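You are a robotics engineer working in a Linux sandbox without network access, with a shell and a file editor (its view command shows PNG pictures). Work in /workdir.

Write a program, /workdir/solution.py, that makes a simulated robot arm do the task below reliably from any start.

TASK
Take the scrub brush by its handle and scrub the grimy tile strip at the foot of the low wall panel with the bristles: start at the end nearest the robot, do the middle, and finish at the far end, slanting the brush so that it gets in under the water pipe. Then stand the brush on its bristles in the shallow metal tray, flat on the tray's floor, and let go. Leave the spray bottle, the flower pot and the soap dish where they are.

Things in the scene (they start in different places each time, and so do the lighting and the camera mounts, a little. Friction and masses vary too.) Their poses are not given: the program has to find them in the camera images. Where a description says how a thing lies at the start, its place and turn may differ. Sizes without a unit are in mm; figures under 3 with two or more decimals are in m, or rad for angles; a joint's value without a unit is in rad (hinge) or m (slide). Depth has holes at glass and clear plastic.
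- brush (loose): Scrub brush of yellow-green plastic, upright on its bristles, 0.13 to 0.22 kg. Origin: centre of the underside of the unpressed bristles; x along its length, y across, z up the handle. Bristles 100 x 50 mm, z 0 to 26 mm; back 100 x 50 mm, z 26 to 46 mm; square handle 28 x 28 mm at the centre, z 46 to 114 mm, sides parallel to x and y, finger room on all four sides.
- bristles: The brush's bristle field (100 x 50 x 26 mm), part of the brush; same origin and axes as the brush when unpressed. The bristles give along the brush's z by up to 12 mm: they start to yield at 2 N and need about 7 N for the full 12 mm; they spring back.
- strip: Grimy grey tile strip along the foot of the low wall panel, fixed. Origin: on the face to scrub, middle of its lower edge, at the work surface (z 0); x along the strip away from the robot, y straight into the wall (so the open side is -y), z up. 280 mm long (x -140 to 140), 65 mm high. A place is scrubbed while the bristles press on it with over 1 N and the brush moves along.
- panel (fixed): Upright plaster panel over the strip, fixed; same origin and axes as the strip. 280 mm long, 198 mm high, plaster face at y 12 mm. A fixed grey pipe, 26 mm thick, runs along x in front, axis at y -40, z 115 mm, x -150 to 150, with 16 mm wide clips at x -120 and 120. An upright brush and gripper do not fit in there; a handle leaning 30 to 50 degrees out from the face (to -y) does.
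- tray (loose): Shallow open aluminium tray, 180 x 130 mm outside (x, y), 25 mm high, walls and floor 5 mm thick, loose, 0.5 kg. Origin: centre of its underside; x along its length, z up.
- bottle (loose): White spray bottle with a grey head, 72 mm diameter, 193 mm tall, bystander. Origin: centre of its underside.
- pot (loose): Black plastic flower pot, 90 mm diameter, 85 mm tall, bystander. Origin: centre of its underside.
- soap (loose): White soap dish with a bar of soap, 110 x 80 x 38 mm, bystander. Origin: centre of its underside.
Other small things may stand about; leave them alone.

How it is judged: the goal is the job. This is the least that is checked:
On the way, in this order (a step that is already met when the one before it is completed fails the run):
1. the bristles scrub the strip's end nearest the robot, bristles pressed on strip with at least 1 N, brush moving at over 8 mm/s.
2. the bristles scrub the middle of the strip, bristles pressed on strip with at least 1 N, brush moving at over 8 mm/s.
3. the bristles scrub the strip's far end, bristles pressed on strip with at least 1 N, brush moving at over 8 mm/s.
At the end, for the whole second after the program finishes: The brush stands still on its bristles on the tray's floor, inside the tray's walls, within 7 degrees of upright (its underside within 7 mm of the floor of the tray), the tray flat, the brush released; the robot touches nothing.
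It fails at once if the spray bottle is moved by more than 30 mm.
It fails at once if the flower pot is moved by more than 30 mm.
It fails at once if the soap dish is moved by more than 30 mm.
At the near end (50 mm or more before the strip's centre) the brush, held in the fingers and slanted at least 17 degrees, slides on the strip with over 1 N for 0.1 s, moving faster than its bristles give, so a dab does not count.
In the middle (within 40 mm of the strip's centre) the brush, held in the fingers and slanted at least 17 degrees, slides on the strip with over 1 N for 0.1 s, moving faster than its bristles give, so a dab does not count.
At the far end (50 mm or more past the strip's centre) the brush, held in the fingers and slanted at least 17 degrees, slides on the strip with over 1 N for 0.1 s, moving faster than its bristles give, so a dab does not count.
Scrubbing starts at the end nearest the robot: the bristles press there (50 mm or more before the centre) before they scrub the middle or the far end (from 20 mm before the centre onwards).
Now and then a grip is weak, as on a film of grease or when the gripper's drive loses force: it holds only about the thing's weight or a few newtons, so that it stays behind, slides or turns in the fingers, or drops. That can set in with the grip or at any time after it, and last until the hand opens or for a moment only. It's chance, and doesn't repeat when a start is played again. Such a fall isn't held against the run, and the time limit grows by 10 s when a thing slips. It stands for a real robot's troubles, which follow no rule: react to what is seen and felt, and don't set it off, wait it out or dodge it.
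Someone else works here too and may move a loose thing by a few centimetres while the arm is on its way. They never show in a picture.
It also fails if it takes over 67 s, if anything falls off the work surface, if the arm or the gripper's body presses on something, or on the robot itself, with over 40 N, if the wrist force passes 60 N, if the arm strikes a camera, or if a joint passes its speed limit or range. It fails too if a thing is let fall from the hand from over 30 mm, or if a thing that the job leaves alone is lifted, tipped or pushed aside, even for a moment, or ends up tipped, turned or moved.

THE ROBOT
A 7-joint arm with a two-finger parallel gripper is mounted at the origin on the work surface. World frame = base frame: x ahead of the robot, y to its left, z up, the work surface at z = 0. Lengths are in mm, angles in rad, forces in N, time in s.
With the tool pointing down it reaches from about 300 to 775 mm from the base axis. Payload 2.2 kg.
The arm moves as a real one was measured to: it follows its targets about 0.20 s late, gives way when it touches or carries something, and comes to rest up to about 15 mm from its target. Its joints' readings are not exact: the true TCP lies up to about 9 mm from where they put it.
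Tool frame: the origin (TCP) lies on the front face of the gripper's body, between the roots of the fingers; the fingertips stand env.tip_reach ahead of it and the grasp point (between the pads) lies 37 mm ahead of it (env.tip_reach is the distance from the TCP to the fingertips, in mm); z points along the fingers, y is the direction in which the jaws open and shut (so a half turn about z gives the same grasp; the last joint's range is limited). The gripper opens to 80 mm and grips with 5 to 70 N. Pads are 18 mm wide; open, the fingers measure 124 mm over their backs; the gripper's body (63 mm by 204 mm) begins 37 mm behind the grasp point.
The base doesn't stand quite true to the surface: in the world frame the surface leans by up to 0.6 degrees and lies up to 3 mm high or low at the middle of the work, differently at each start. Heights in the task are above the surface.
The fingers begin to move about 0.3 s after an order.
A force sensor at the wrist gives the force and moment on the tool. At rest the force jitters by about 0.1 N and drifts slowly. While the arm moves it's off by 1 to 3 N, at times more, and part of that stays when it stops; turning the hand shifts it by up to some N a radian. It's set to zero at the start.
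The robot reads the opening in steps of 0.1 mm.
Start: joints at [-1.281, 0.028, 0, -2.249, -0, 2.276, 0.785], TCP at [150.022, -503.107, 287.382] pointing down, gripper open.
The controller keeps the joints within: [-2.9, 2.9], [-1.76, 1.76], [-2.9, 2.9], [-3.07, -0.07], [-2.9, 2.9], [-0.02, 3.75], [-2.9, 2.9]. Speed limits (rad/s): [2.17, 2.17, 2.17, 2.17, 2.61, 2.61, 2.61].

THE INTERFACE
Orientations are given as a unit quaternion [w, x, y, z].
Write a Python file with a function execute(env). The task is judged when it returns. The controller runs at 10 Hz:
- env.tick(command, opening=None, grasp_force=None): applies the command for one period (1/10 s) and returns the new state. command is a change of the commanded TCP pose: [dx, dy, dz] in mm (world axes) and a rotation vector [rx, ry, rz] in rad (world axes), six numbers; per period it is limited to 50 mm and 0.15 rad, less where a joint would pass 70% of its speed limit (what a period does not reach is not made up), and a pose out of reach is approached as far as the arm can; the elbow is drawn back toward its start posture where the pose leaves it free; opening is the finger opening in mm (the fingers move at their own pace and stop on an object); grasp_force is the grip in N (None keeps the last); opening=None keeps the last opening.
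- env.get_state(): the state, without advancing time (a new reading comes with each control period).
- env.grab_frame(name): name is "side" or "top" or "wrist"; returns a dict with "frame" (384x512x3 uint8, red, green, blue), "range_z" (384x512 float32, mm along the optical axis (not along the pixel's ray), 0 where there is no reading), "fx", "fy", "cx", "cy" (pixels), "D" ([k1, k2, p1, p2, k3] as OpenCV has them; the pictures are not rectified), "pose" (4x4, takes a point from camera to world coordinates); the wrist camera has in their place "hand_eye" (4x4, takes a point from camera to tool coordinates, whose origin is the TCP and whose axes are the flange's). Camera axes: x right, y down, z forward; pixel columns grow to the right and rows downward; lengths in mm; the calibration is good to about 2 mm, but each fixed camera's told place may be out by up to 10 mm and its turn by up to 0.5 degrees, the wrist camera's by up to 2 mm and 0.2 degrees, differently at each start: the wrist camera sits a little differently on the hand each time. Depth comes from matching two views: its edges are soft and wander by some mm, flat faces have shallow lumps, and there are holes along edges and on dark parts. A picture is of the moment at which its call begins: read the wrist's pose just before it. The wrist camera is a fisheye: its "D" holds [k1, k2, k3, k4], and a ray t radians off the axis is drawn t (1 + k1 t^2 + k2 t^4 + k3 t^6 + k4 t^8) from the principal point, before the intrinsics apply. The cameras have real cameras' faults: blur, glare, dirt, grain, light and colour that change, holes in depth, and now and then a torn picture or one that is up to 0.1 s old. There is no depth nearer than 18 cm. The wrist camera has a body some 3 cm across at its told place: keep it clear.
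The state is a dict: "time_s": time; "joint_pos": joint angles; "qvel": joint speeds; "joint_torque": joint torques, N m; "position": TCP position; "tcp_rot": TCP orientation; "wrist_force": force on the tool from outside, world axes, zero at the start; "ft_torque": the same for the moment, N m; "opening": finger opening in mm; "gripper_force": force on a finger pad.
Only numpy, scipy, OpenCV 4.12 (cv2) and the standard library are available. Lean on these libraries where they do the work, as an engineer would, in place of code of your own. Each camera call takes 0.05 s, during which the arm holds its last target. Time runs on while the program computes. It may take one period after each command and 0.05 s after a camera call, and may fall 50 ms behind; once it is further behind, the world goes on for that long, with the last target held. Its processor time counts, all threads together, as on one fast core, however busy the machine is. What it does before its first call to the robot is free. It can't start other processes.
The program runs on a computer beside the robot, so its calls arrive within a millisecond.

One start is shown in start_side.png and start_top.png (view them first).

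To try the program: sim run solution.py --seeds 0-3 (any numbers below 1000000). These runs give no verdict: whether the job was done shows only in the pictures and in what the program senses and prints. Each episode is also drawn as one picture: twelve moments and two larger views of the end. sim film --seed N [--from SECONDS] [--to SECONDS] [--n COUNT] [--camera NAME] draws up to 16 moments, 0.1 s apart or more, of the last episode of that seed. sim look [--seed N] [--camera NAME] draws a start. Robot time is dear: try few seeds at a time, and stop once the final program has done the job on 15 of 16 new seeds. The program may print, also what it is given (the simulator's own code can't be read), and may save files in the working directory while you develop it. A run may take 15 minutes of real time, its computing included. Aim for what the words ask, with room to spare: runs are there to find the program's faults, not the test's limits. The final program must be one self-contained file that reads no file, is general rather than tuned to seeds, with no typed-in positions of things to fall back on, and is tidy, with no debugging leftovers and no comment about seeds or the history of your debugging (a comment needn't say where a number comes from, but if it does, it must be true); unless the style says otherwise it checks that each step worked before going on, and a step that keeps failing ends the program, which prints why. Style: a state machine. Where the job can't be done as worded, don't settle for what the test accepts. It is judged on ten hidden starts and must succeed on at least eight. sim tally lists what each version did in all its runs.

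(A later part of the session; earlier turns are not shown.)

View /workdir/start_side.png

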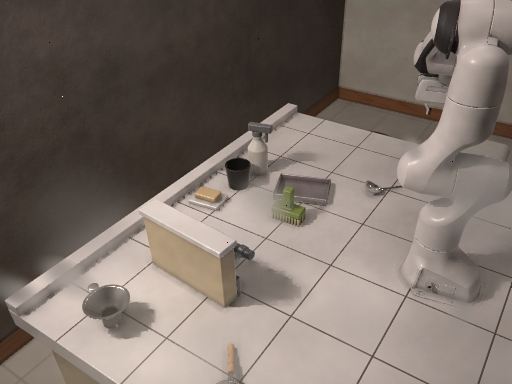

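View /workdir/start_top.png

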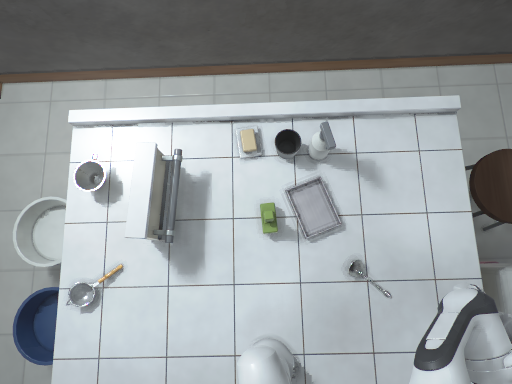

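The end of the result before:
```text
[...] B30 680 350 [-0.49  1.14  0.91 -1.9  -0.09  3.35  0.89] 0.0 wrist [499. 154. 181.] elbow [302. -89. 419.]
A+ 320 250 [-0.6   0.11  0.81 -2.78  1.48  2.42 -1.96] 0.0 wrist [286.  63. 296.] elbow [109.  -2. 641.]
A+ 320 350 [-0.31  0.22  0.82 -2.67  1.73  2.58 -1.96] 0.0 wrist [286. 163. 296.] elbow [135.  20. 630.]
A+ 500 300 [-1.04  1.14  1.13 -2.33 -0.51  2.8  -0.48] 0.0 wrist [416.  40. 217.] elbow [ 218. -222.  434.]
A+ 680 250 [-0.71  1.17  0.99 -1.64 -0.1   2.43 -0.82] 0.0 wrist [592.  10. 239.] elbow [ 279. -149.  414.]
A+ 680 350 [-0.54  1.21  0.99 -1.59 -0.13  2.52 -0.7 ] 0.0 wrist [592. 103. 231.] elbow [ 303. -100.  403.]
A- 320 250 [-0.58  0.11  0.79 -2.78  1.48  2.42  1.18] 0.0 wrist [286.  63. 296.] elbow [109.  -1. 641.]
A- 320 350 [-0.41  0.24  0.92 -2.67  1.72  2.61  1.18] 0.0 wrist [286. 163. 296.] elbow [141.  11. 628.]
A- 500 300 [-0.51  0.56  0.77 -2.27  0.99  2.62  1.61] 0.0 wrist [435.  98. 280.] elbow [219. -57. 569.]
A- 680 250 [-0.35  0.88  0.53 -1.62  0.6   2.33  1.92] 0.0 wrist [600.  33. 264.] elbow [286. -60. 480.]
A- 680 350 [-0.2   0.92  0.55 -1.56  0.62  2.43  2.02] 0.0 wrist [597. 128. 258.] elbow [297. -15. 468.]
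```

```bash
cd /workdir; cat > dev/probe.py <<'E'
import pickle, os, numpy as np, cv2
from scipy.spatial.transform import Rotation as Rot
from scipy import ndimage
def cloud(f):
    v,u=np.mgrid[:384,:512]
    z=f['range_z'];P=np.dstack([(u-f['cx'])/f['fx']*z,(v-f['cy'])/f['fy']*z,z])
    return P@f['pose'][:3,:3].T+f['pose'][:3,3], z>0
def big(m):
    l,n=ndimage.label(m);return l==np.argmax(np.bincount(l.ravel())[1:])+1
def rect(xy):
    c,(a,b),t=cv2.minAreaRect(xy.astype(np.float32))
    t=np.radians(t)+(np.pi/2 if a<b else 0)
    return np.array(c),(t+np.pi/2)%np.pi-np.pi/2,(max(a,b),min(a,b))
def execute(env):
    np.set_printoptions(precision=1,suppress=True,linewidth=160)
    log=[];shots={}
    S=[env.get_state()]
    cmd=[S[0]['position'].copy(),Rot.from_quat(S[0]['tcp_rot'],scalar_first=True)]
    def tick(p,R,tag,**k):
        S[0]=env.tick(np.r_[p-cmd[0],(R*cmd[1].inv()).as_rotvec()],**k);cmd[:]=[p.copy(),R]
        log.append((tag,p.copy(),R.as_quat(),S[0]))
    def move(p,R,T,tag,hold=6,stop=None):
        p0,R0=cmd;p=np.array(p,float);w=(R*R0.inv()).as_rotvec();n=int(T*10)
        for i in range(1,n+1):
            s=.5-.5*np.cos(np.pi*i/n) if stop is None else i/n
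            tick(p0+s*(p-p0),Rot.from_rotvec(s*w)*R0,tag)
            if stop and stop():break
        for i in range(hold):tick(*cmd,tag)
        print(tag,round(S[0]['time_s'],1),'err',S[0]['position']-cmd[0],np.degrees((Rot.from_quat(S[0]['tcp_rot'],scalar_first=True)*cmd[1].inv()).as_rotvec()),'F',S[0]['wrist_force'],S[0]['ft_torque']*1000,S[0]['opening'],S[0]['joint_pos'])
    def shot(tag,cams=('wrist',)):
        for c in cams:
            st=env.get_state();shots[tag+'_'+c]=(st,env.grab_frame(c))
    f=env.grab_frame('top');shots['start_top']=(S[0],f);P,ok=cloud(f)
    hsv=cv2.cvtColor(f['frame'],cv2.COLOR_RGB2HSV)
    g=big((hsv[...,0]>30)&(hsv[...,0]<60)&(hsv[...,1]>80))&ok
    bc,by,sz=rect(P[g][:,:2]);print('brush',bc,np.degrees(by),sz)
    cap=big(ok&(P[...,2]>175)&(P[...,2]<225)&(P[...,1]>150)&(P[...,0]>200))
    pc,py,sz=rect(P[cap][:,:2]);print('panel',pc,np.degrees(py),sz)
    down=lambda y:Rot.from_euler('z',y)*Rot.from_euler('x',np.pi)
    move([470,-220,300],down(-.3),2,'tray');shot('tray')
    move([pc[0]-30,pc[1]-190,310],down(0),2.2,'panel');shot('panel')
    move([*bc,275],down(by),1.5,'hover');shot('hover')
    off=cmd[0]-S[0]['position']
    move([*bc,200]+off,down(by),1.2,'low');shot('low')
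    off=cmd[0]-S[0]['position']
    move([*bc,137]+off,down(by),1.2,'at');shot('at')
    for i in range(12):tick(*cmd,'close',opening=0,grasp_force=60)
    shot('closed')
    move([*bc,180]+off,down(by),1,'lift');shot('lift',('wrist','top','side'))
    Rp=Rot.from_euler('z',py);Rb=Rp*Rot.from_euler('x',47,degrees=True);R=Rb*Rot.from_euler('x',np.pi)
    at=lambda x,y,h:np.r_[pc,0]+Rp.apply([x,y-30,h])+Rb.apply([0,-25,137])
    move(at(-80,-70,70),R,3,'tilt');shot('tilt',('wrist','top','side'))
    F0=S[0]['wrist_force'].copy()
    move(at(-80,-70,20),R,3,'floor',stop=lambda:(S[0]['wrist_force']-F0)[2]>5);shot('floor')
    move(cmd[0]+[0,0,S[0]['position'][2]+14-cmd[0][2]],R,.8,'up')
    F0=S[0]['wrist_force'].copy()
    move(cmd[0]+Rp.apply([0,100,0]),R,5,'wall',stop=lambda:(S[0]['wrist_force']-F0)[1]<-4);shot('wall',('wrist','top','side'))
    move(cmd[0]+Rp.apply([160,0,0]),R,4,'stroke',stop=lambda:np.linalg.norm(S[0]['wrist_force']-F0)>20);shot('end',('wrist','top','side'))
    pickle.dump((log,shots),open(f'data/p{len([f for f in os.listdir("data") if f[0]=="p"])}.pkl','wb'))
E
sim run dev/probe.py --seeds 3
```

```text
seed 3: ran (33.7 s)
  peaks (forces smoothed over 0.04 s; joint_speed as a share of its limit): {'wrist_N': 6.19, 'joint_speed': 0.33}; upsets: ['brush was moved 25 mm at 3.7 s']
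  printed:
    brush [487.8  38.3] -29.048400878906246 (98.69666290283203, 44.85981369018555)
    panel [576.5 301.7] 2.388575077056881 (290.840087890625, 68.67753601074219)
    tray 2.6 err [-3.9  2.3 -1.8] [-0.5 -0.6 -1. ] F [-0.1 -0.1 -0.7] [21.2 27.4 -3.7] 80.52000000000001 [-0.7 -0.   0.3 -2.3  0.   2.3  0.7]
    panel 5.5 err [-4.5 -1.6 -2. ] [ 0.9 -0.4  0.2] F [-0.2 -0.2 -0.7] [-9.9 13.9 -2.2] 80.52000000000001 [-0.1  0.1  0.3 -2.1 -0.   2.2  1. ]
    hover 7.7 err [ 4.7 -2.4 -3.9] [-0.7  1.3  1. ] F [-0.  -0.4 -0.6] [ 39.8 -51.8   1.4] 80.52000000000001 [-0.  -0.   0.1 -2.4 -0.   2.3  1.4]
    low 9.5 err [-0.4 -2.2  0.9] [-0.2  1.   0.8] F [-0.4 -0.3 -0.3] [ 18.  -29.1  -0.5] 80.52000000000001 [ 0.   0.1  0.1 -2.4 -0.   2.5  1.4]
    at 11.3 err [-5.1 -2.2  0.7] [0.1 0.9 0.7] F [-0.2  0.1 -0.5] [ 22.  -36.7   1.7] 80.52000000000001 [ 0.   0.2  0.  -2.4 -0.   2.7  1.4]
    lift 14.2 err [ 0.7 -2.  -8.8] [-0.1 -0.   0.8] F [-0.1  0.2 -2.3] [ 13.9 -32.8  -3.2] 27.360000000000003 [ 0.1  0.2  0.  -2.4 -0.   2.6  1.4]
    tilt 18.0 err [-5.5 -2.5 -3.4] [-2.4  0.7  0.2] F [ 0.2  0.  -2.1] [-1388.6   -76.4   -11.6] 27.360000000000003 [-0.3  0.4  0.3 -2.3  1.   2.3 -0. ]
    floor 21.8 err [-6.2  0.2  9.4] [-0.2  1.   1.1] F [-1.7 -0.4  4.3] [-190.2  140.8  312.9] 27.360000000000003 [-0.3  0.5  0.3 -2.2  1.   2.3 -0.1]
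    up 23.2 err [-2.  -0.6 -8.8] [-0.1  0.3  0.9] F [ 0.2 -0.  -2.3] [-1439.    -90.2   -15.9] 27.360000000000003 [-0.3  0.5  0.3 -2.2  1.   2.3 -0.1]
    wall 27.5 err [  1.  -12.9  -4.1] [-0.8 -0.7  1.5] F [-0.2 -4.9 -2.6] [-2339.7   -60.5   318.5] 27.360000000000003 [-0.2  0.5  0.4 -2.2  1.1  2.4 -0.1]
    stroke 32.2 err [ -6.6 -15.4  -4.5] [-1.2 -1.2  0.1] F [-1.1 -5.5 -1.9] [-2341.1   162.7   585.8] 27.360000000000003 [-0.2  0.8  0.4 -1.7  0.8  2.3  0.2]
seed 3 drawn, picture: /workdir/pics/film_11_3.png
1 run
```

View /workdir/pics/film_11_3.png

```bash
cd /workdir; cat > dev/v3.py <<'E'
import pickle,cv2,numpy as np,sys
log,sh=pickle.load(open(sys.argv[1],'rb'))
ims=[]
for k,(st,f) in sh.items():
    if 'start' in k: continue
    im=f['frame'][...,::-1].copy();cv2.putText(im,k,(5,20),0,.7,(0,0,255),2);ims.append(im)
while len(ims)%4: ims.append(ims[0]*0)
cv2.imwrite('m.png',np.vstack([np.hstack(ims[i:i+4]) for i in range(0,len(ims),4)]))
np.set_printoptions(precision=1,suppress=True,linewidth=160)
for t,p,q,s in log:
    if t in('close','lift','floor','up','wall','stroke'):print(t,round(s['time_s'],1),p,s['position']-p,s['wrist_force'],s['ft_torque']*1000,round(s['opening'],1),round(s['gripper_force'],1))
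E
python3 dev/v3.py data/p0.pkl
```

View /workdir/m.png

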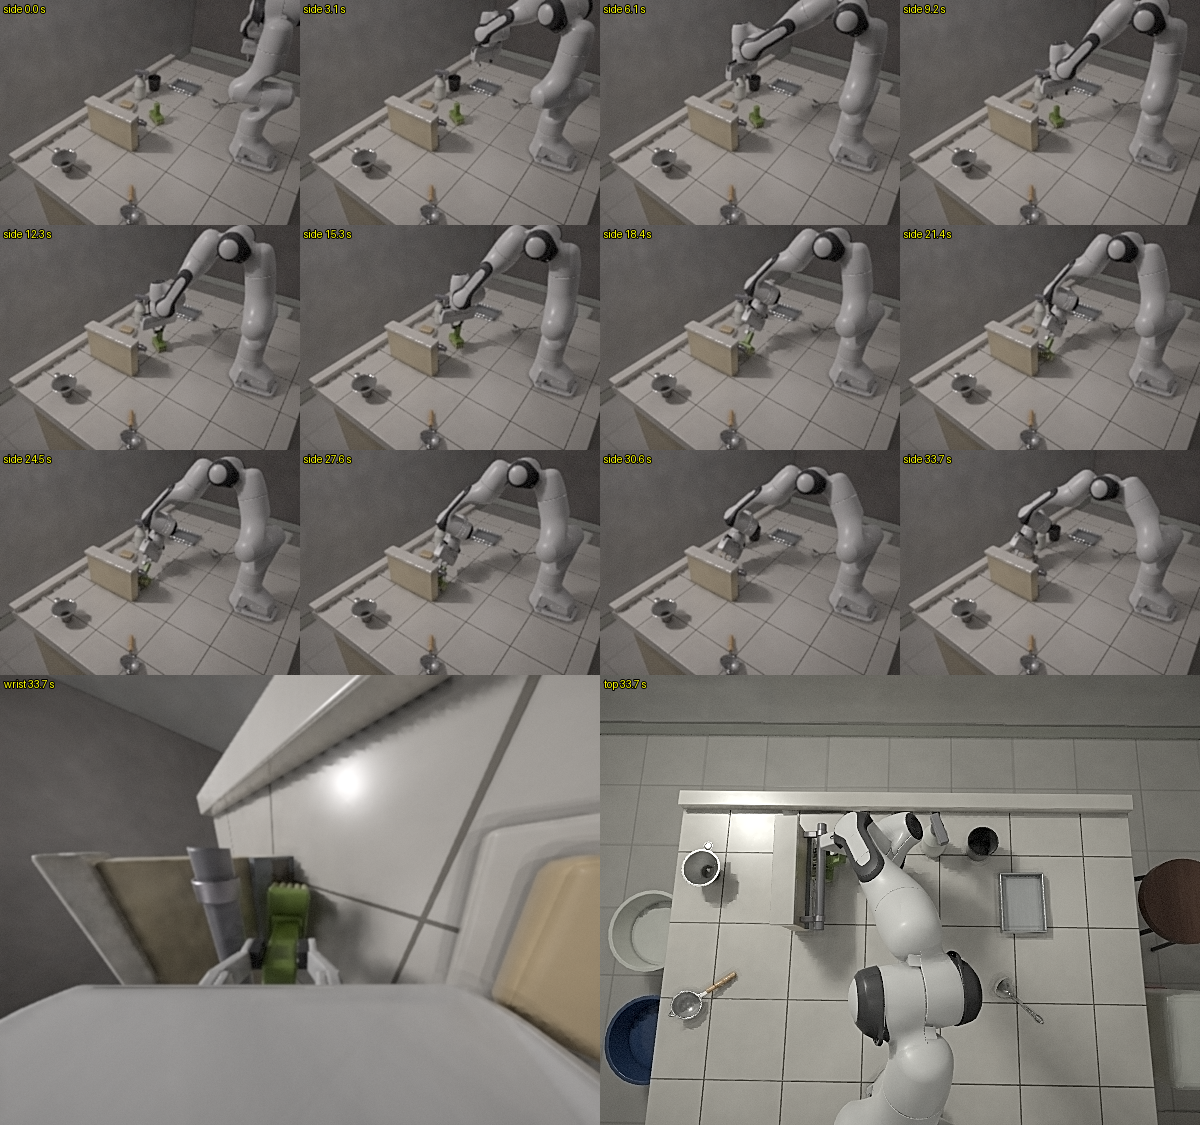

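```text
close 11.5 [488.2  40.5 136.1] [-5.  -2.2  0.8] [-0.3  0.1 -0.6] [ 16.5 -37.4   1.4] 80.5 0.0
close 11.6 [488.2  40.5 136.1] [-5.  -2.2  0.7] [-0.3 -0.3 -0.7] [ 18.4 -34.8   7.8] 80.5 0.0
close 11.7 [488.2  40.5 136.1] [-5.  -2.2  0.8] [-0.2 -0.2 -0.5] [ 21.9 -28.1  -3. ] 80.5 0.0
close 11.8 [488.2  40.5 136.1] [-5.  -2.2  0.8] [-0.3  0.  -0.6] [ 23.4 -38.4   1.8] 74.3 0.0
close 11.9 [488.2  40.5 136.1] [-5.  -2.2  0.8] [-0.   0.3 -0.2] [165.  -98.4 -24.7] 64.8 0.3
close 12.0 [488.2  40.5 136.1] [-4.8 -1.8  0.9] [ 0.4  0.4 -0.6] [ 77.3 -81.6 -11.4] 54.8 0.1
close 12.1 [488.2  40.5 136.1] [-4.8 -1.7  0.9] [-0.2  0.1 -0.5] [ 84.  -78.6  -8.3] 44.9 0.2
close 12.2 [488.2  40.5 136.1] [-4.8 -1.6  0.9] [-0.2  0.2 -0.9] [ 77.6 -81.6  -4.6] 34.8 0.2
close 12.3 [488.2  40.5 136.1] [-4.9 -1.7  0.8] [-0.  -0.  -0.7] [-19.3 -57.4  15.2] 27.4 59.6
close 12.4 [488.2  40.5 136.1] [-4.8 -1.9  0.8] [-0.2  0.  -0. ] [69.6  2.  -1.9] 27.4 59.6
close 12.5 [488.2  40.5 136.1] [-4.8 -1.9  0.8] [-0.2  0.1 -0. ] [69.3 -8.  -5.1] 27.4 59.6
close 12.6 [488.2  40.5 136.1] [-4.9 -1.8  0.8] [-0.2  0.2  0.1] [ 65.  -14.  -15.9] 27.4 59.6
lift 12.8 [488.2  40.5 137.1] [-4.9 -1.8 -0.3] [-0.2 -0.2 -0.1] [ 71.6 -22.7 -14.1] 27.4 59.6
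lift 12.8 [488.2  40.5 140.2] [-4.8 -1.8 -3.3] [-0.2  0.  -0.7] [ 72.7  -2.4 -12.1] 27.4 59.6
lift 12.9 [488.2  40.5 144.9] [-4.8 -1.8 -8.1] [-0.4  0.1 -1.6] [35.9 35.2 -7.4] 27.4 59.6
lift 13.1 [488.2  40.5 150.9] [ -4.4  -1.9 -13.8] [-0.3  0.1 -2.4] [ 17.3 -27.2   2.8] 27.4 59.6
lift 13.2 [488.2  40.5 157.6] [ -3.3  -2.  -19.5] [ 0.1 -0.3 -2.8] [  9.6 -49.4  -4.5] 27.4 59.6
lift 13.2 [488.2  40.5 164.2] [ -1.7  -2.1 -23.2] [-0.5 -0.5 -2.8] [  8.5 -74.6  -3.5] 27.4 59.6
lift 13.3 [488.2  40.5 170.2] [ -0.6  -2.  -24.4] [-0.1 -0.6 -1.9] [  7.5 -54.7   0.3] 27.4 59.6
lift 13.4 [488.2  40.5 175. ] [  0.1  -2.  -22.8] [-0.1 -0.2 -2.2] [  5.7 -42.4  -3.3] 27.4 59.6
lift 13.6 [488.2  40.5 178. ] [  0.4  -2.  -19.3] [-0.5 -0.3 -2.8] [ 17.6 -40.3   2.8] 27.4 59.6
lift 13.7 [488.2  40.5 179.1] [  0.6  -1.9 -14.7] [ 0.5  0.1 -2.1] [ 22.6 -46.4  -2.1] 27.4 59.6
lift 13.8 [488.2  40.5 179.1] [  0.7  -1.9 -10.9] [-0.9 -0.7 -1.3] [  7.1 -31.4   3. ] 27.4 59.6
lift 13.8 [488.2  40.5 179.1] [ 0.8 -1.9 -9. ] [-0.2 -0.6 -2. ] [  6.3 -48.1  -1.3] 27.4 59.6
lift 13.9 [488.2  40.5 179.1] [ 0.7 -1.9 -8.7] [-0.2  0.1 -2.3] [  6.3 -43.3   5.1] 27.4 59.6
lift 14.1 [488.2  40.5 179.1] [ 0.7 -2.  -8.8] [-0.1 -0.  -2.1] [ 12.3 -42.    6.8] 27.4 59.6
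lift 14.2 [488.2  40.5 179.1] [ 0.7 -1.9 -8.8] [-0.2  0.  -2.3] [ 14.  -33.4  -5.6] 27.4 59.6
lift 14.2 [488.2  40.5 179.1] [ 0.7 -2.  -8.8] [-0.1  0.2 -2.3] [ 13.9 -32.8  -3.2] 27.4 59.6
floor 18.2 [505.6  81.3 143.5] [-5.5 -2.6 -1.7] [ 0.2 -0.3 -1.9] [-1380.9   -91.1   -17.2] 27.4 59.6
floor 18.4 [505.6  81.3 141.8] [-5.6 -2.6 -0.2] [ 0.3  0.  -1.6] [-1380.2   -90.1   -15. ] 27.4 59.6
floor 18.4 [505.6  81.3 140.1] [-5.9 -2.6  0.7] [ 0.2 -0.2 -2.1] [-1384.1   -89.2   -12.9] 27.4 59.6
floor 18.6 [505.6  81.3 138.5] [-6.2 -2.5  1. ] [ 0.4 -0.  -2.3] [-1389.1   -84.6   -19.2] 27.4 59.6
floor 18.6 [505.6  81.3 136.8] [-6.4 -2.5  1.1] [ 0.   0.1 -2.2] [-1397.    -81.6    -8.1] 27.4 59.6
floor 18.8 [505.6  81.3 135.1] [-6.6 -2.5  1.2] [-0.2 -0.1 -2.4] [-1399.8   -93.7   -16.4] 27.4 59.6
floor 18.9 [505.6  81.3 133.5] [-6.7 -2.5  1.3] [-0.2 -0.1 -2.1] [-1396.1  -103.1   -10.8] 27.4 59.6
floor 18.9 [505.6  81.3 131.8] [-6.8 -2.4  1.5] [ 0.  -0.1 -2.1] [-1405.4   -96.3   -13.4] 27.4 59.6
floor 19.1 [505.6  81.3 130.1] [-6.9 -2.3  1.7] [-0.1 -0.1 -2.1] [-1402.2  -105.5   -11.1] 27.4 59.6
floor 19.1 [505.6  81.3 128.5] [-7.  -2.3  1.9] [-0.1 -0.2 -2.4] [-1399.3   -97.2   -16.4] 27.4 59.6
floor 19.2 [505.6  81.3 126.8] [-7.1 -2.2  2.1] [-0.2 -0.5 -1.5] [-1404.7  -103.1    -5. ] 27.4 59.6
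floor 19.4 [505.6  81.3 125.1] [-7.1 -2.2  2.3] [-0.4 -0.4 -1.8] [-1408.   -108.5   -16.2] 27.4 59.6
floor 19.4 [505.6  81.3 123.5] [-7.2 -2.1  2.6] [-0.3 -0.3 -2. ] [-1410.7  -105.4   -18.7] 27.4 59.6
floor 19.6 [505.6  81.3 121.8] [-7.3 -2.1  2.8] [ 0.4 -0.3 -2.1] [-1413.7  -102.9   -18.9] 27.4 59.6
floor 19.6 [505.6  81.3 120.1] [-7.3 -2.1  2.9] [ 0.3 -0.2 -1.7] [-1417.4  -109.5   -10.6] 27.4 59.6
floor 19.8 [505.6  81.3 118.5] [-7.3 -2.1  3. ] [-0.1 -0.1 -1.6] [-1418.1  -111.4    -1.6] 27.4 59.6
floor 19.9 [505.6  81.3 116.8] [-7.3 -2.1  3. ] [ 0.3 -0.4 -2. ] [-1415.   -117.9    -2.6] 27.4 59.6
floor 19.9 [505.6  81.3 115.1] [-7.3 -2.1  3. ] [-0.5  0.2 -1.9] [-1406.9  -116.3   -15. ] 27.4 59.6
floor 20.1 [505.6  81.3 113.5] [-7.3 -2.   3. ] [-0.4 -0.  -1.9] [-1417.4  -105.8   -10.6] 27.4 59.6
floor 20.1 [505.6  81.3 111.8] [-7.3 -2.   3. ] [-0.6 -0.6 -2.3] [-1413.4  -105.    -12.7] 27.4 59.6
floor 20.2 [505.6  81.3 110.1] [-7.3 -2.1  3. ] [-0.4 -0.6 -2.2] [-1411.   -106.3   -17.6] 27.4 59.6
floor 20.4 [505.6  81.3 108.5] [-7.2 -2.1  3.1] [-0.9  0.2 -2.3] [-1414.4   -98.9   -10.9] 27.4 59.6
floor 20.4 [505.6  81.3 106.8] [-7.2 -2.   3.3] [-1.  -0.6 -0.4] [-1021.8   -28.1    86.2] 27.4 59.5
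floor 20.6 [505.6  81.3 105.1] [-6.9 -1.8  4.6] [-0.5 -0.4  0.2] [-989.7  -34.6   85.5] 27.4 59.5
floor 20.6 [505.6  81.3 103.5] [-6.6 -1.7  6. ] [-0.7 -0.5  0.8] [-876.4   -8.6  113.8] 27.4 59.5
floor 20.8 [505.6  81.3 101.8] [-6.5 -1.6  7.3] [-1.2 -0.7  1.4] [-791.4    7.9  141.4] 27.4 59.5
floor 20.9 [505.6  81.3 100.1] [-6.6 -1.4  8.2] [-1.  -0.6  1.7] [-674.9   22.9  158.2] 27.4 59.5
floor 20.9 [505.6  81.3  98.5] [-6.6 -1.1  9.1] [-0.7 -0.2  2.6] [-540.1   37.7  183.7] 27.4 59.5
floor 21.1 [505.6  81.3  96.8] [-6.6 -0.7  9.9] [-1.2 -0.3  2.7] [-406.    59.   224.2] 27.4 59.5
floor 21.1 [505.6  81.3  95.1] [-6.5 -0.4 10.8] [-1.5 -0.3  3.6] [-285.4   93.6  253.5] 27.4 59.5
floor 21.2 [505.6  81.3  95.1] [-6.5  0.  10. ] [-1.7 -0.5  4.1] [-170.4  117.4  280.5] 27.4 59.5
floor 21.4 [505.6  81.3  95.1] [-6.5  0.3  9.4] [-1.8 -0.3  4.2] [-148.8  125.5  306.2] 27.4 59.5
floor 21.4 [505.6  81.3  95.1] [-6.4  0.3  9.3] [-1.6 -0.6  4.5] [-160.2  150.4  319.3] 27.4 59.5
floor 21.6 [505.6  81.3  95.1] [-6.4  0.2  9.3] [-1.8 -0.6  4.3] [-183.8  174.7  345.3] 27.4 59.5
floor 21.6 [505.6  81.3  95.1] [-6.3  0.1  9.4] [-1.7 -0.7  4. ] [-183.4  141.5  313.2] 27.4 59.5
floor 21.8 [505.6  81.3  95.1] [-6.2  0.2  9.4] [-1.7 -0.4  4.3] [-190.2  140.8  312.9] 27.4 59.5
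up 21.9 [505.6  81.3  96. ] [-6.1  0.2  8.5] [-1.4 -0.4  4.1] [-200.   138.6  313.8] 27.4 59.5
up 22.0 [505.6  81.3  98.6] [-6.   0.2  6. ] [-1.3 -0.4  3.9] [-247.7  135.6  297.4] 27.4 59.5
up 22.1 [505.6  81.3 102.4] [-5.9  0.2  2.4] [-1.6 -0.5  3.6] [-321.7  122.5  278.3] 27.4 59.5
up 22.2 [505.6  81.3 106.9] [-5.3  0.1 -1.6] [-1.5 -0.4  3.1] [-420.5  106.1  258. ] 27.4 59.5
up 22.3 [505.6  81.3 111.3] [-4.5  0.1 -5.5] [-1.4 -0.3  2.7] [-542.    75.6  220.9] 27.4 59.5
up 22.4 [505.6  81.3 115.1] [-3.6  0.1 -8.4] [-1.6 -0.2  1.4] [-714.2   41.7  169.6] 27.4 59.5
up 22.5 [505.6  81.3 117.7] [-2.8 -0.2 -9.6] [ 0.  -0.5 -1.6] [-1423.7  -126.    -25.8] 27.4 59.6
up 22.6 [505.6  81.3 118.6] [-2.5 -0.4 -9.8] [-0.2 -0.4 -1.8] [-1447.1   -94.8   -15.3] 27.4 59.6
up 22.7 [505.6  81.3 118.6] [-2.3 -0.5 -9.4] [-0.3 -0.2 -1.9] [-1439.5   -86.2   -21.6] 27.4 59.6
up 22.8 [505.6  81.3 118.6] [-2.1 -0.6 -9. ] [ 0.1 -0.2 -2.1] [-1437.4   -82.3   -12.8] 27.4 59.6
up 22.9 [505.6  81.3 118.6] [-2.  -0.6 -8.8] [-0.1 -0.  -2. ] [-1442.7   -84.4   -12.8] 27.4 59.6
up 23.0 [505.6  81.3 118.6] [-2.  -0.6 -8.8] [-0.  -0.1 -2.2] [-1442.9   -88.6   -12.5] 27.4 59.6
up 23.1 [505.6  81.3 118.6] [-2.  -0.6 -8.8] [-0.1  0.  -2. ] [-1449.1   -83.2   -17.6] 27.4 59.6
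up 23.2 [505.6  81.3 118.6] [-2.  -0.6 -8.8] [ 0.2 -0.  -2.3] [-1439.    -90.2   -15.9] 27.4 59.6
wall 23.3 [505.5  83.3 118.6] [-1.9 -2.6 -8.8] [ 0.4 -0.2 -2.2] [-1437.3   -93.8   -13.1] 27.4 59.6
wall 23.4 [505.4  85.3 118.6] [-1.9 -4.3 -8.8] [ 0.2 -0.5 -2.3] [-1466.1   -90.8   -18.7] 27.4 59.6
wall 23.5 [505.3  87.3 118.6] [-1.9 -5.1 -8.5] [ 0.3 -0.5 -2.6] [-1445.9   -89.1   -15.4] 27.4 59.6
wall 23.6 [505.3  89.3 118.6] [-1.9 -5.5 -8.3] [ 0.2 -0.4 -2.3] [-1448.    -91.     -8.7] 27.4 59.6
wall 23.7 [505.2  91.3 118.6] [-1.7 -5.8 -7.9] [-0.4  0.  -2. ] [-1444.4   -94.2   -18.3] 27.4 59.6
wall 23.8 [505.1  93.3 118.6] [-1.6 -6.2 -7.6] [-0.2  0.1 -2.1] [-1444.2   -87.8    -6. ] 27.4 59.6
wall 23.9 [505.   95.3 118.6] [-1.5 -6.6 -7.3] [ 0.1  0.  -1.7] [-1442.4   -99.2   -10.5] 27.4 59.6
wall 24.0 [504.9  97.3 118.6] [-1.3 -7.1 -7.1] [ 0.1 -0.1 -2.1] [-1446.    -99.    -14.1] 27.4 59.6
wall 24.1 [504.8  99.3 118.6] [-1.2 -7.6 -6.8] [ 0.1 -0.1 -2. ] [-1446.9   -88.9   -10.2] 27.4 59.6
wall 24.2 [504.8 101.3 118.6] [-1.  -7.9 -6.4] [-0.2 -0.1 -2.1] [-1437.7  -100.2   -16.9] 27.4 59.6
wall 24.3 [504.7 103.3 118.6] [-0.8 -8.3 -6.2] [-0.4  0.1 -2. ] [-1440.2   -96.3   -20.8] 27.4 59.6
wall 24.4 [504.6 105.3 118.6] [-0.6 -8.4 -6. ] [-0.3 -0.2 -2.1] [-1440.8  -102.8    -8.8] 27.4 59.6
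wall 24.5 [504.5 107.3 118.6] [-0.4 -8.4 -5.8] [-0.1 -0.2 -1.8] [-1454.1   -96.2   -13.3] 27.4 59.6
wall 24.6 [504.4 109.3 118.6] [-0.3 -8.3 -5.6] [ 0.1 -0.3 -1.5] [-1439.    -92.8   -12.4] 27.4 59.6
wall 24.7 [504.3 111.3 118.6] [-0.2 -8.1 -5.5] [ 0.4 -0.7 -1.8] [-1444.3   -99.1   -17.2] 27.4 59.6
wall 24.8 [504.3 113.3 118.6] [-0.1 -8.1 -5.3] [-0.1 -0.3 -2.4] [-1444.    -95.4   -19. ] 27.4 59.6
wall 24.9 [504.2 115.3 118.6] [-0.  -8.2 -5.2] [ 0.  -0.1 -1.9] [-1445.6  -102.2    -9.1] 27.4 59.6
wall 25.0 [504.1 117.3 118.6] [ 0.1 -8.1 -5.1] [-0.1  0.3 -1.9] [-1436.8  -104.3   -15.6] 27.4 59.6
wall 25.1 [504.  119.3 118.6] [ 0.2 -8.2 -4.9] [-0.2  0.3 -1.8] [-1444.3   -92.8   -14.6] 27.4 59.6
wall 25.2 [503.9 121.3 118.6] [ 0.2 -8.2 -4.8] [-0.4  0.1 -1.8] [-1441.3  -100.    -14.2] 27.4 59.6
wall 25.3 [503.8 123.3 118.6] [ 0.2 -8.2 -4.6] [ 0.1 -0.3 -2. ] [-1451.   -101.4   -24.6] 27.4 59.6
wall 25.4 [503.8 125.3 118.6] [ 0.3 -8.2 -4.5] [-0.2 -0.  -2. ] [-1447.3   -97.9   -16.3] 27.4 59.6
wall 25.5 [503.7 127.3 118.6] [ 0.4 -8.2 -4.4] [-0.3 -0.4 -2.3] [-1443.    -96.2   -16. ] 27.4 59.6
wall 25.6 [503.6 129.3 118.6] [ 0.4 -8.2 -4.3] [-0.1 -0.4 -2.3] [-1441.    -94.6    -7.2] 27.4 59.6
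wall 25.7 [503.5 131.3 118.6] [ 0.4 -8.3 -4.1] [-0.1 -0.8 -1.9] [-1440.2  -101.5   -17.2] 27.4 59.6
wall 25.8 [503.4 133.3 118.6] [ 0.4 -8.3 -4. ] [ 0.1 -0.  -1.7] [-1442.5   -90.9   -13.9] 27.4 59.6
wall 25.9 [503.3 135.3 118.6] [ 0.4 -8.3 -3.9] [-0.  -0.5 -1.7] [-1445.1   -90.8   -10.1] 27.4 59.6
wall 26.0 [503.3 137.3 118.6] [ 0.3 -8.3 -3.8] [-0.2  0.1 -2.7] [-1451.3   -86.6    -6.3] 27.4 59.6
wall 26.1 [503.2 139.3 118.6] [ 0.3 -8.3 -3.7] [ 0.1  0.5 -2.6] [-1448.   -102.7   -17. ] 27.4 59.6
wall 26.2 [503.1 141.3 118.6] [ 0.3 -8.3 -3.6] [-0.1  0.  -2.1] [-1451.5   -91.1    -9. ] 27.4 59.6
wall 26.3 [503.  143.3 118.6] [ 0.2 -8.4 -3.5] [-0.1 -0.1 -2.3] [-1447.1   -98.9   -15. ] 27.4 59.6
wall 26.4 [502.9 145.3 118.6] [ 0.2 -8.4 -3.4] [ 0.2 -0.3 -1.9] [-1444.4   -97.1    -6.8] 27.4 59.6
wall 26.5 [502.8 147.3 118.6] [ 0.3 -9.  -3.4] [-0.  -1.4 -1.8] [-1678.7   -98.2    74.3] 27.4 59.5
wall 26.6 [502.8 149.3 118.6] [  0.6 -10.6  -3.5] [ 0.1 -2.4 -1.4] [-1754.3   -58.5   150.1] 27.4 59.5
wall 26.7 [502.7 151.3 118.6] [  0.8 -12.3  -3.6] [-0.3 -2.8 -1.6] [-1846.6   -39.1   198.5] 27.4 59.4
wall 26.8 [502.6 153.3 118.6] [  0.9 -13.6  -3.6] [-0.  -3.7 -2.1] [-2007.8   -48.2   243.7] 27.4 59.4
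wall 26.9 [502.5 155.3 118.6] [  1.  -14.7  -3.7] [-0.3 -4.2 -2.2] [-2162.1   -67.9   271.4] 27.4 59.3
wall 27.0 [502.5 155.3 118.6] [  1.1 -13.7  -3.9] [ 0.2 -4.7 -2.3] [-2271.5   -87.9   292. ] 27.4 59.3
wall 27.1 [502.5 155.3 118.6] [  1.  -13.   -4.1] [-0.2 -4.6 -2.3] [-2294.8   -80.6   295.9] 27.4 59.3
wall 27.2 [502.5 155.3 118.6] [  1.1 -12.9  -4.1] [-0.3 -5.  -2.4] [-2294.9   -72.8   302.6] 27.4 59.3
wall 27.3 [502.5 155.3 118.6] [  1.1 -12.9  -4.1] [-0.4 -5.1 -2.3] [-2306.9   -68.    307. ] 27.4 59.3
wall 27.4 [502.5 155.3 118.6] [  1.1 -12.9  -4.1] [-0.1 -5.  -2.3] [-2319.    -71.    319.3] 27.4 59.3
wall 27.5 [502.5 155.3 118.6] [  1.  -12.9  -4.1] [-0.2 -4.9 -2.6] [-2339.7   -60.5   318.5] 27.4 59.3
stroke 27.8 [506.5 155.4 118.6] [ -3.  -13.1  -4.1] [-0.5 -5.3 -2.4] [-2333.4   -67.6   313.5] 27.4 59.3
stroke 27.9 [510.5 155.6 118.6] [ -6.9 -13.3  -4.1] [-0.3 -5.3 -2.3] [-2293.3   -46.5   326.7] 27.4 59.3
stroke 27.9 [514.5 155.8 118.6] [-10.8 -13.4  -4.1] [-0.7 -5.3 -2.5] [-2345.9     0.9   398.3] 27.4 59.3
stroke 28.1 [518.5 155.9 118.6] [-14.  -13.6  -3.8] [-1.8 -5.  -2.4] [-2347.3   127.6   566.3] 27.4 59.3
stroke 28.1 [522.5 156.1 118.6] [-16.1 -13.5  -3. ] [-1.1 -4.9 -2.8] [-2368.9   141.    608.8] 27.4 59.2
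stroke 28.2 [526.5 156.3 118.6] [-16.8 -13.3  -2.1] [-1.1 -5.9 -2.8] [-2387.3   160.5   631.9] 27.4 59.2
stroke 28.4 [530.5 156.4 118.6] [-16.9 -13.3  -1.5] [-1.4 -5.4 -1.4] [-2408.7   144.5   618.9] 27.4 59.2
stroke 28.4 [534.5 156.6 118.6] [-16.6 -13.5  -1.2] [-0.9 -5.  -2.4] [-2435.1   150.9   618. ] 27.4 59.2
stroke 28.6 [538.5 156.8 118.6] [-16.5 -13.7  -1.2] [-1.1 -5.5 -2.2] [-2414.5   156.7   614.6] 27.4 59.2
stroke 28.6 [542.5 156.9 118.6] [-16.4 -13.9  -1.4] [-1.3 -6.  -2.4] [-2424.    157.1   618. ] 27.4 59.2
stroke 28.8 [546.5 157.1 118.6] [-16.3 -13.9  -1.6] [-0.6 -5.5 -2.2] [-2422.3   172.2   604.6] 27.4 59.2
stroke 28.9 [550.5 157.3 118.6] [-16.2 -14.   -1.8] [-1.4 -5.9 -2. ] [-2430.4   162.7   615.7] 27.4 59.2
stroke 28.9 [554.5 157.4 118.6] [-16.1 -14.   -1.9] [-1.2 -6.3 -2. ] [-2417.1   167.1   614.9] 27.4 59.2
stroke 29.1 [558.5 157.6 118.6] [-16.1 -14.1  -2.1] [-1.3 -5.5 -2.2] [-2424.8   171.7   614.3] 27.4 59.2
stroke 29.1 [562.5 157.8 118.6] [-16.  -14.1  -2.2] [-1.4 -5.1 -2.3] [-2417.6   176.6   610.8] 27.4 59.2
stroke 29.2 [566.5 157.9 118.6] [-15.9 -14.1  -2.3] [-1.5 -5.1 -1.7] [-2428.2   180.    606.7] 27.4 59.2
stroke 29.4 [570.5 158.1 118.6] [-15.8 -14.2  -2.5] [-0.9 -6.  -1.7] [-2420.5   179.5   619.6] 27.4 59.2
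stroke 29.4 [574.4 158.3 118.6] [-15.7 -14.2  -2.6] [-0.8 -5.4 -1.6] [-2434.    183.2   614.9] 27.4 59.2
stroke 29.6 [578.4 158.4 118.6] [-15.8 -14.2  -2.7] [-1.5 -5.9 -2.1] [-2449.    192.2   616.7] 27.4 59.2
stroke 29.6 [582.4 158.6 118.6] [-15.8 -14.3  -2.8] [-1.3 -5.7 -2.6] [-2459.7   189.5   622.9] 27.4 59.2
stroke 29.8 [586.4 158.8 118.6] [-15.8 -14.5  -2.8] [-0.7 -5.6 -2.3] [-2442.2   188.    623.2] 27.4 59.2
stroke 29.9 [590.4 158.9 118.6] [-15.8 -14.5  -2.8] [-1.  -5.7 -2.1] [-2454.6   186.1   619.2] 27.4 59.2
stroke 29.9 [594.4 159.1 118.6] [-15.8 -14.5  -2.8] [-0.9 -5.8 -1.7] [-2465.4   177.9   622.2] 27.4 59.2
stroke 30.1 [598.4 159.3 118.6] [-15.9 -14.6  -2.8] [-1.  -5.7 -1.9] [-2455.3   181.5   616.7] 27.4 59.2
stroke 30.1 [602.4 159.4 118.6] [-15.9 -14.6  -2.8] [-1.7 -5.9 -2.1] [-2465.7   187.9   629.6] 27.4 59.2
stroke 30.2 [606.4 159.6 118.6] [-15.9 -14.7  -2.8] [-1.6 -5.9 -1.9] [-2479.    190.5   631.3] 27.4 59.2
stroke 30.4 [610.4 159.8 118.6] [-16.  -14.7  -2.8] [-1.5 -6.2 -1.8] [-2478.6   195.9   640.7] 27.4 59.2
stroke 30.4 [614.4 159.9 118.6] [-16.  -14.7  -2.9] [-0.9 -6.4 -2.1] [-2478.5   186.3   634.3] 27.4 59.2
stroke 30.6 [618.4 160.1 118.6] [-16.  -14.9  -2.9] [-1.  -6.4 -2.3] [-2483.7   186.4   636.8] 27.4 59.2
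stroke 30.6 [622.4 160.3 118.6] [-16.1 -14.9  -2.9] [-1.2 -6.3 -1.5] [-2485.8   185.    646.5] 27.4 59.2
stroke 30.8 [626.4 160.4 118.6] [-16.1 -15.   -2.9] [-1.1 -6.1 -1.9] [-2486.7   182.5   643.6] 27.4 59.2
stroke 30.9 [630.4 160.6 118.6] [-16.1 -15.   -2.9] [-1.4 -5.9 -1.7] [-2482.3   187.9   645.6] 27.4 59.2
stroke 30.9 [634.4 160.8 118.6] [-16.1 -15.1  -2.9] [-1.3 -5.7 -1.7] [-2483.5   182.3   655. ] 27.4 59.2
stroke 31.1 [638.4 160.9 118.6] [-16.2 -15.1  -2.9] [-0.9 -6.4 -1.8] [-2492.8   182.8   648.1] 27.4 59.2
stroke 31.1 [642.4 161.1 118.6] [-16.2 -15.2  -2.9] [-1.1 -6.2 -1.8] [-2502.6   184.3   654.4] 27.4 59.2
stroke 31.2 [646.4 161.3 118.6] [-16.2 -15.3  -3. ] [-1.8 -5.5 -2.1] [-2500.9   180.8   652.3] 27.4 59.2
stroke 31.4 [650.4 161.4 118.6] [-16.3 -15.3  -3. ] [-1.5 -6.1 -2.4] [-2493.4   180.2   657.7] 27.4 59.2
stroke 31.4 [654.4 161.6 118.6] [-16.3 -15.3  -3. ] [-0.8 -6.1 -1.9] [-2498.2   175.5   662.2] 27.4 59.2
stroke 31.6 [658.4 161.8 118.6] [-16.3 -15.4  -3. ] [-1.2 -5.6 -2.1] [-2497.9   175.5   658.5] 27.4 59.2
stroke 31.6 [662.4 161.9 118.6] [-16.3 -15.4  -3. ] [-1.7 -6.  -1.5] [-2499.9   188.    661.3] 27.4 59.2
stroke 31.8 [662.4 161.9 118.6] [-12.4 -15.4  -3.1] [-0.8 -6.6 -2.2] [-2497.1   168.    649.1] 27.4 59.2
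stroke 31.9 [662.4 161.9 118.6] [ -9.3 -15.3  -3.4] [-0.9 -6.  -2.3] [-2447.3   155.9   625.3] 27.4 59.2
stroke 31.9 [662.4 161.9 118.6] [ -7.7 -15.4  -3.9] [-0.6 -5.7 -1.9] [-2391.7   171.5   603.2] 27.4 59.2
stroke 32.0 [662.4 161.9 118.6] [ -7.1 -15.4  -4.4] [-0.8 -5.2 -1.9] [-2349.2   154.7   590.5] 27.4 59.2
stroke 32.1 [662.4 161.9 118.6] [ -6.7 -15.6  -4.6] [-1.3 -5.3 -1.6] [-2305.9   183.5   592.8] 27.4 59.2
stroke 32.2 [662.4 161.9 118.6] [ -6.6 -15.4  -4.5] [-1.1 -5.5 -1.9] [-2341.1   162.7   585.8] 27.4 59.2
```

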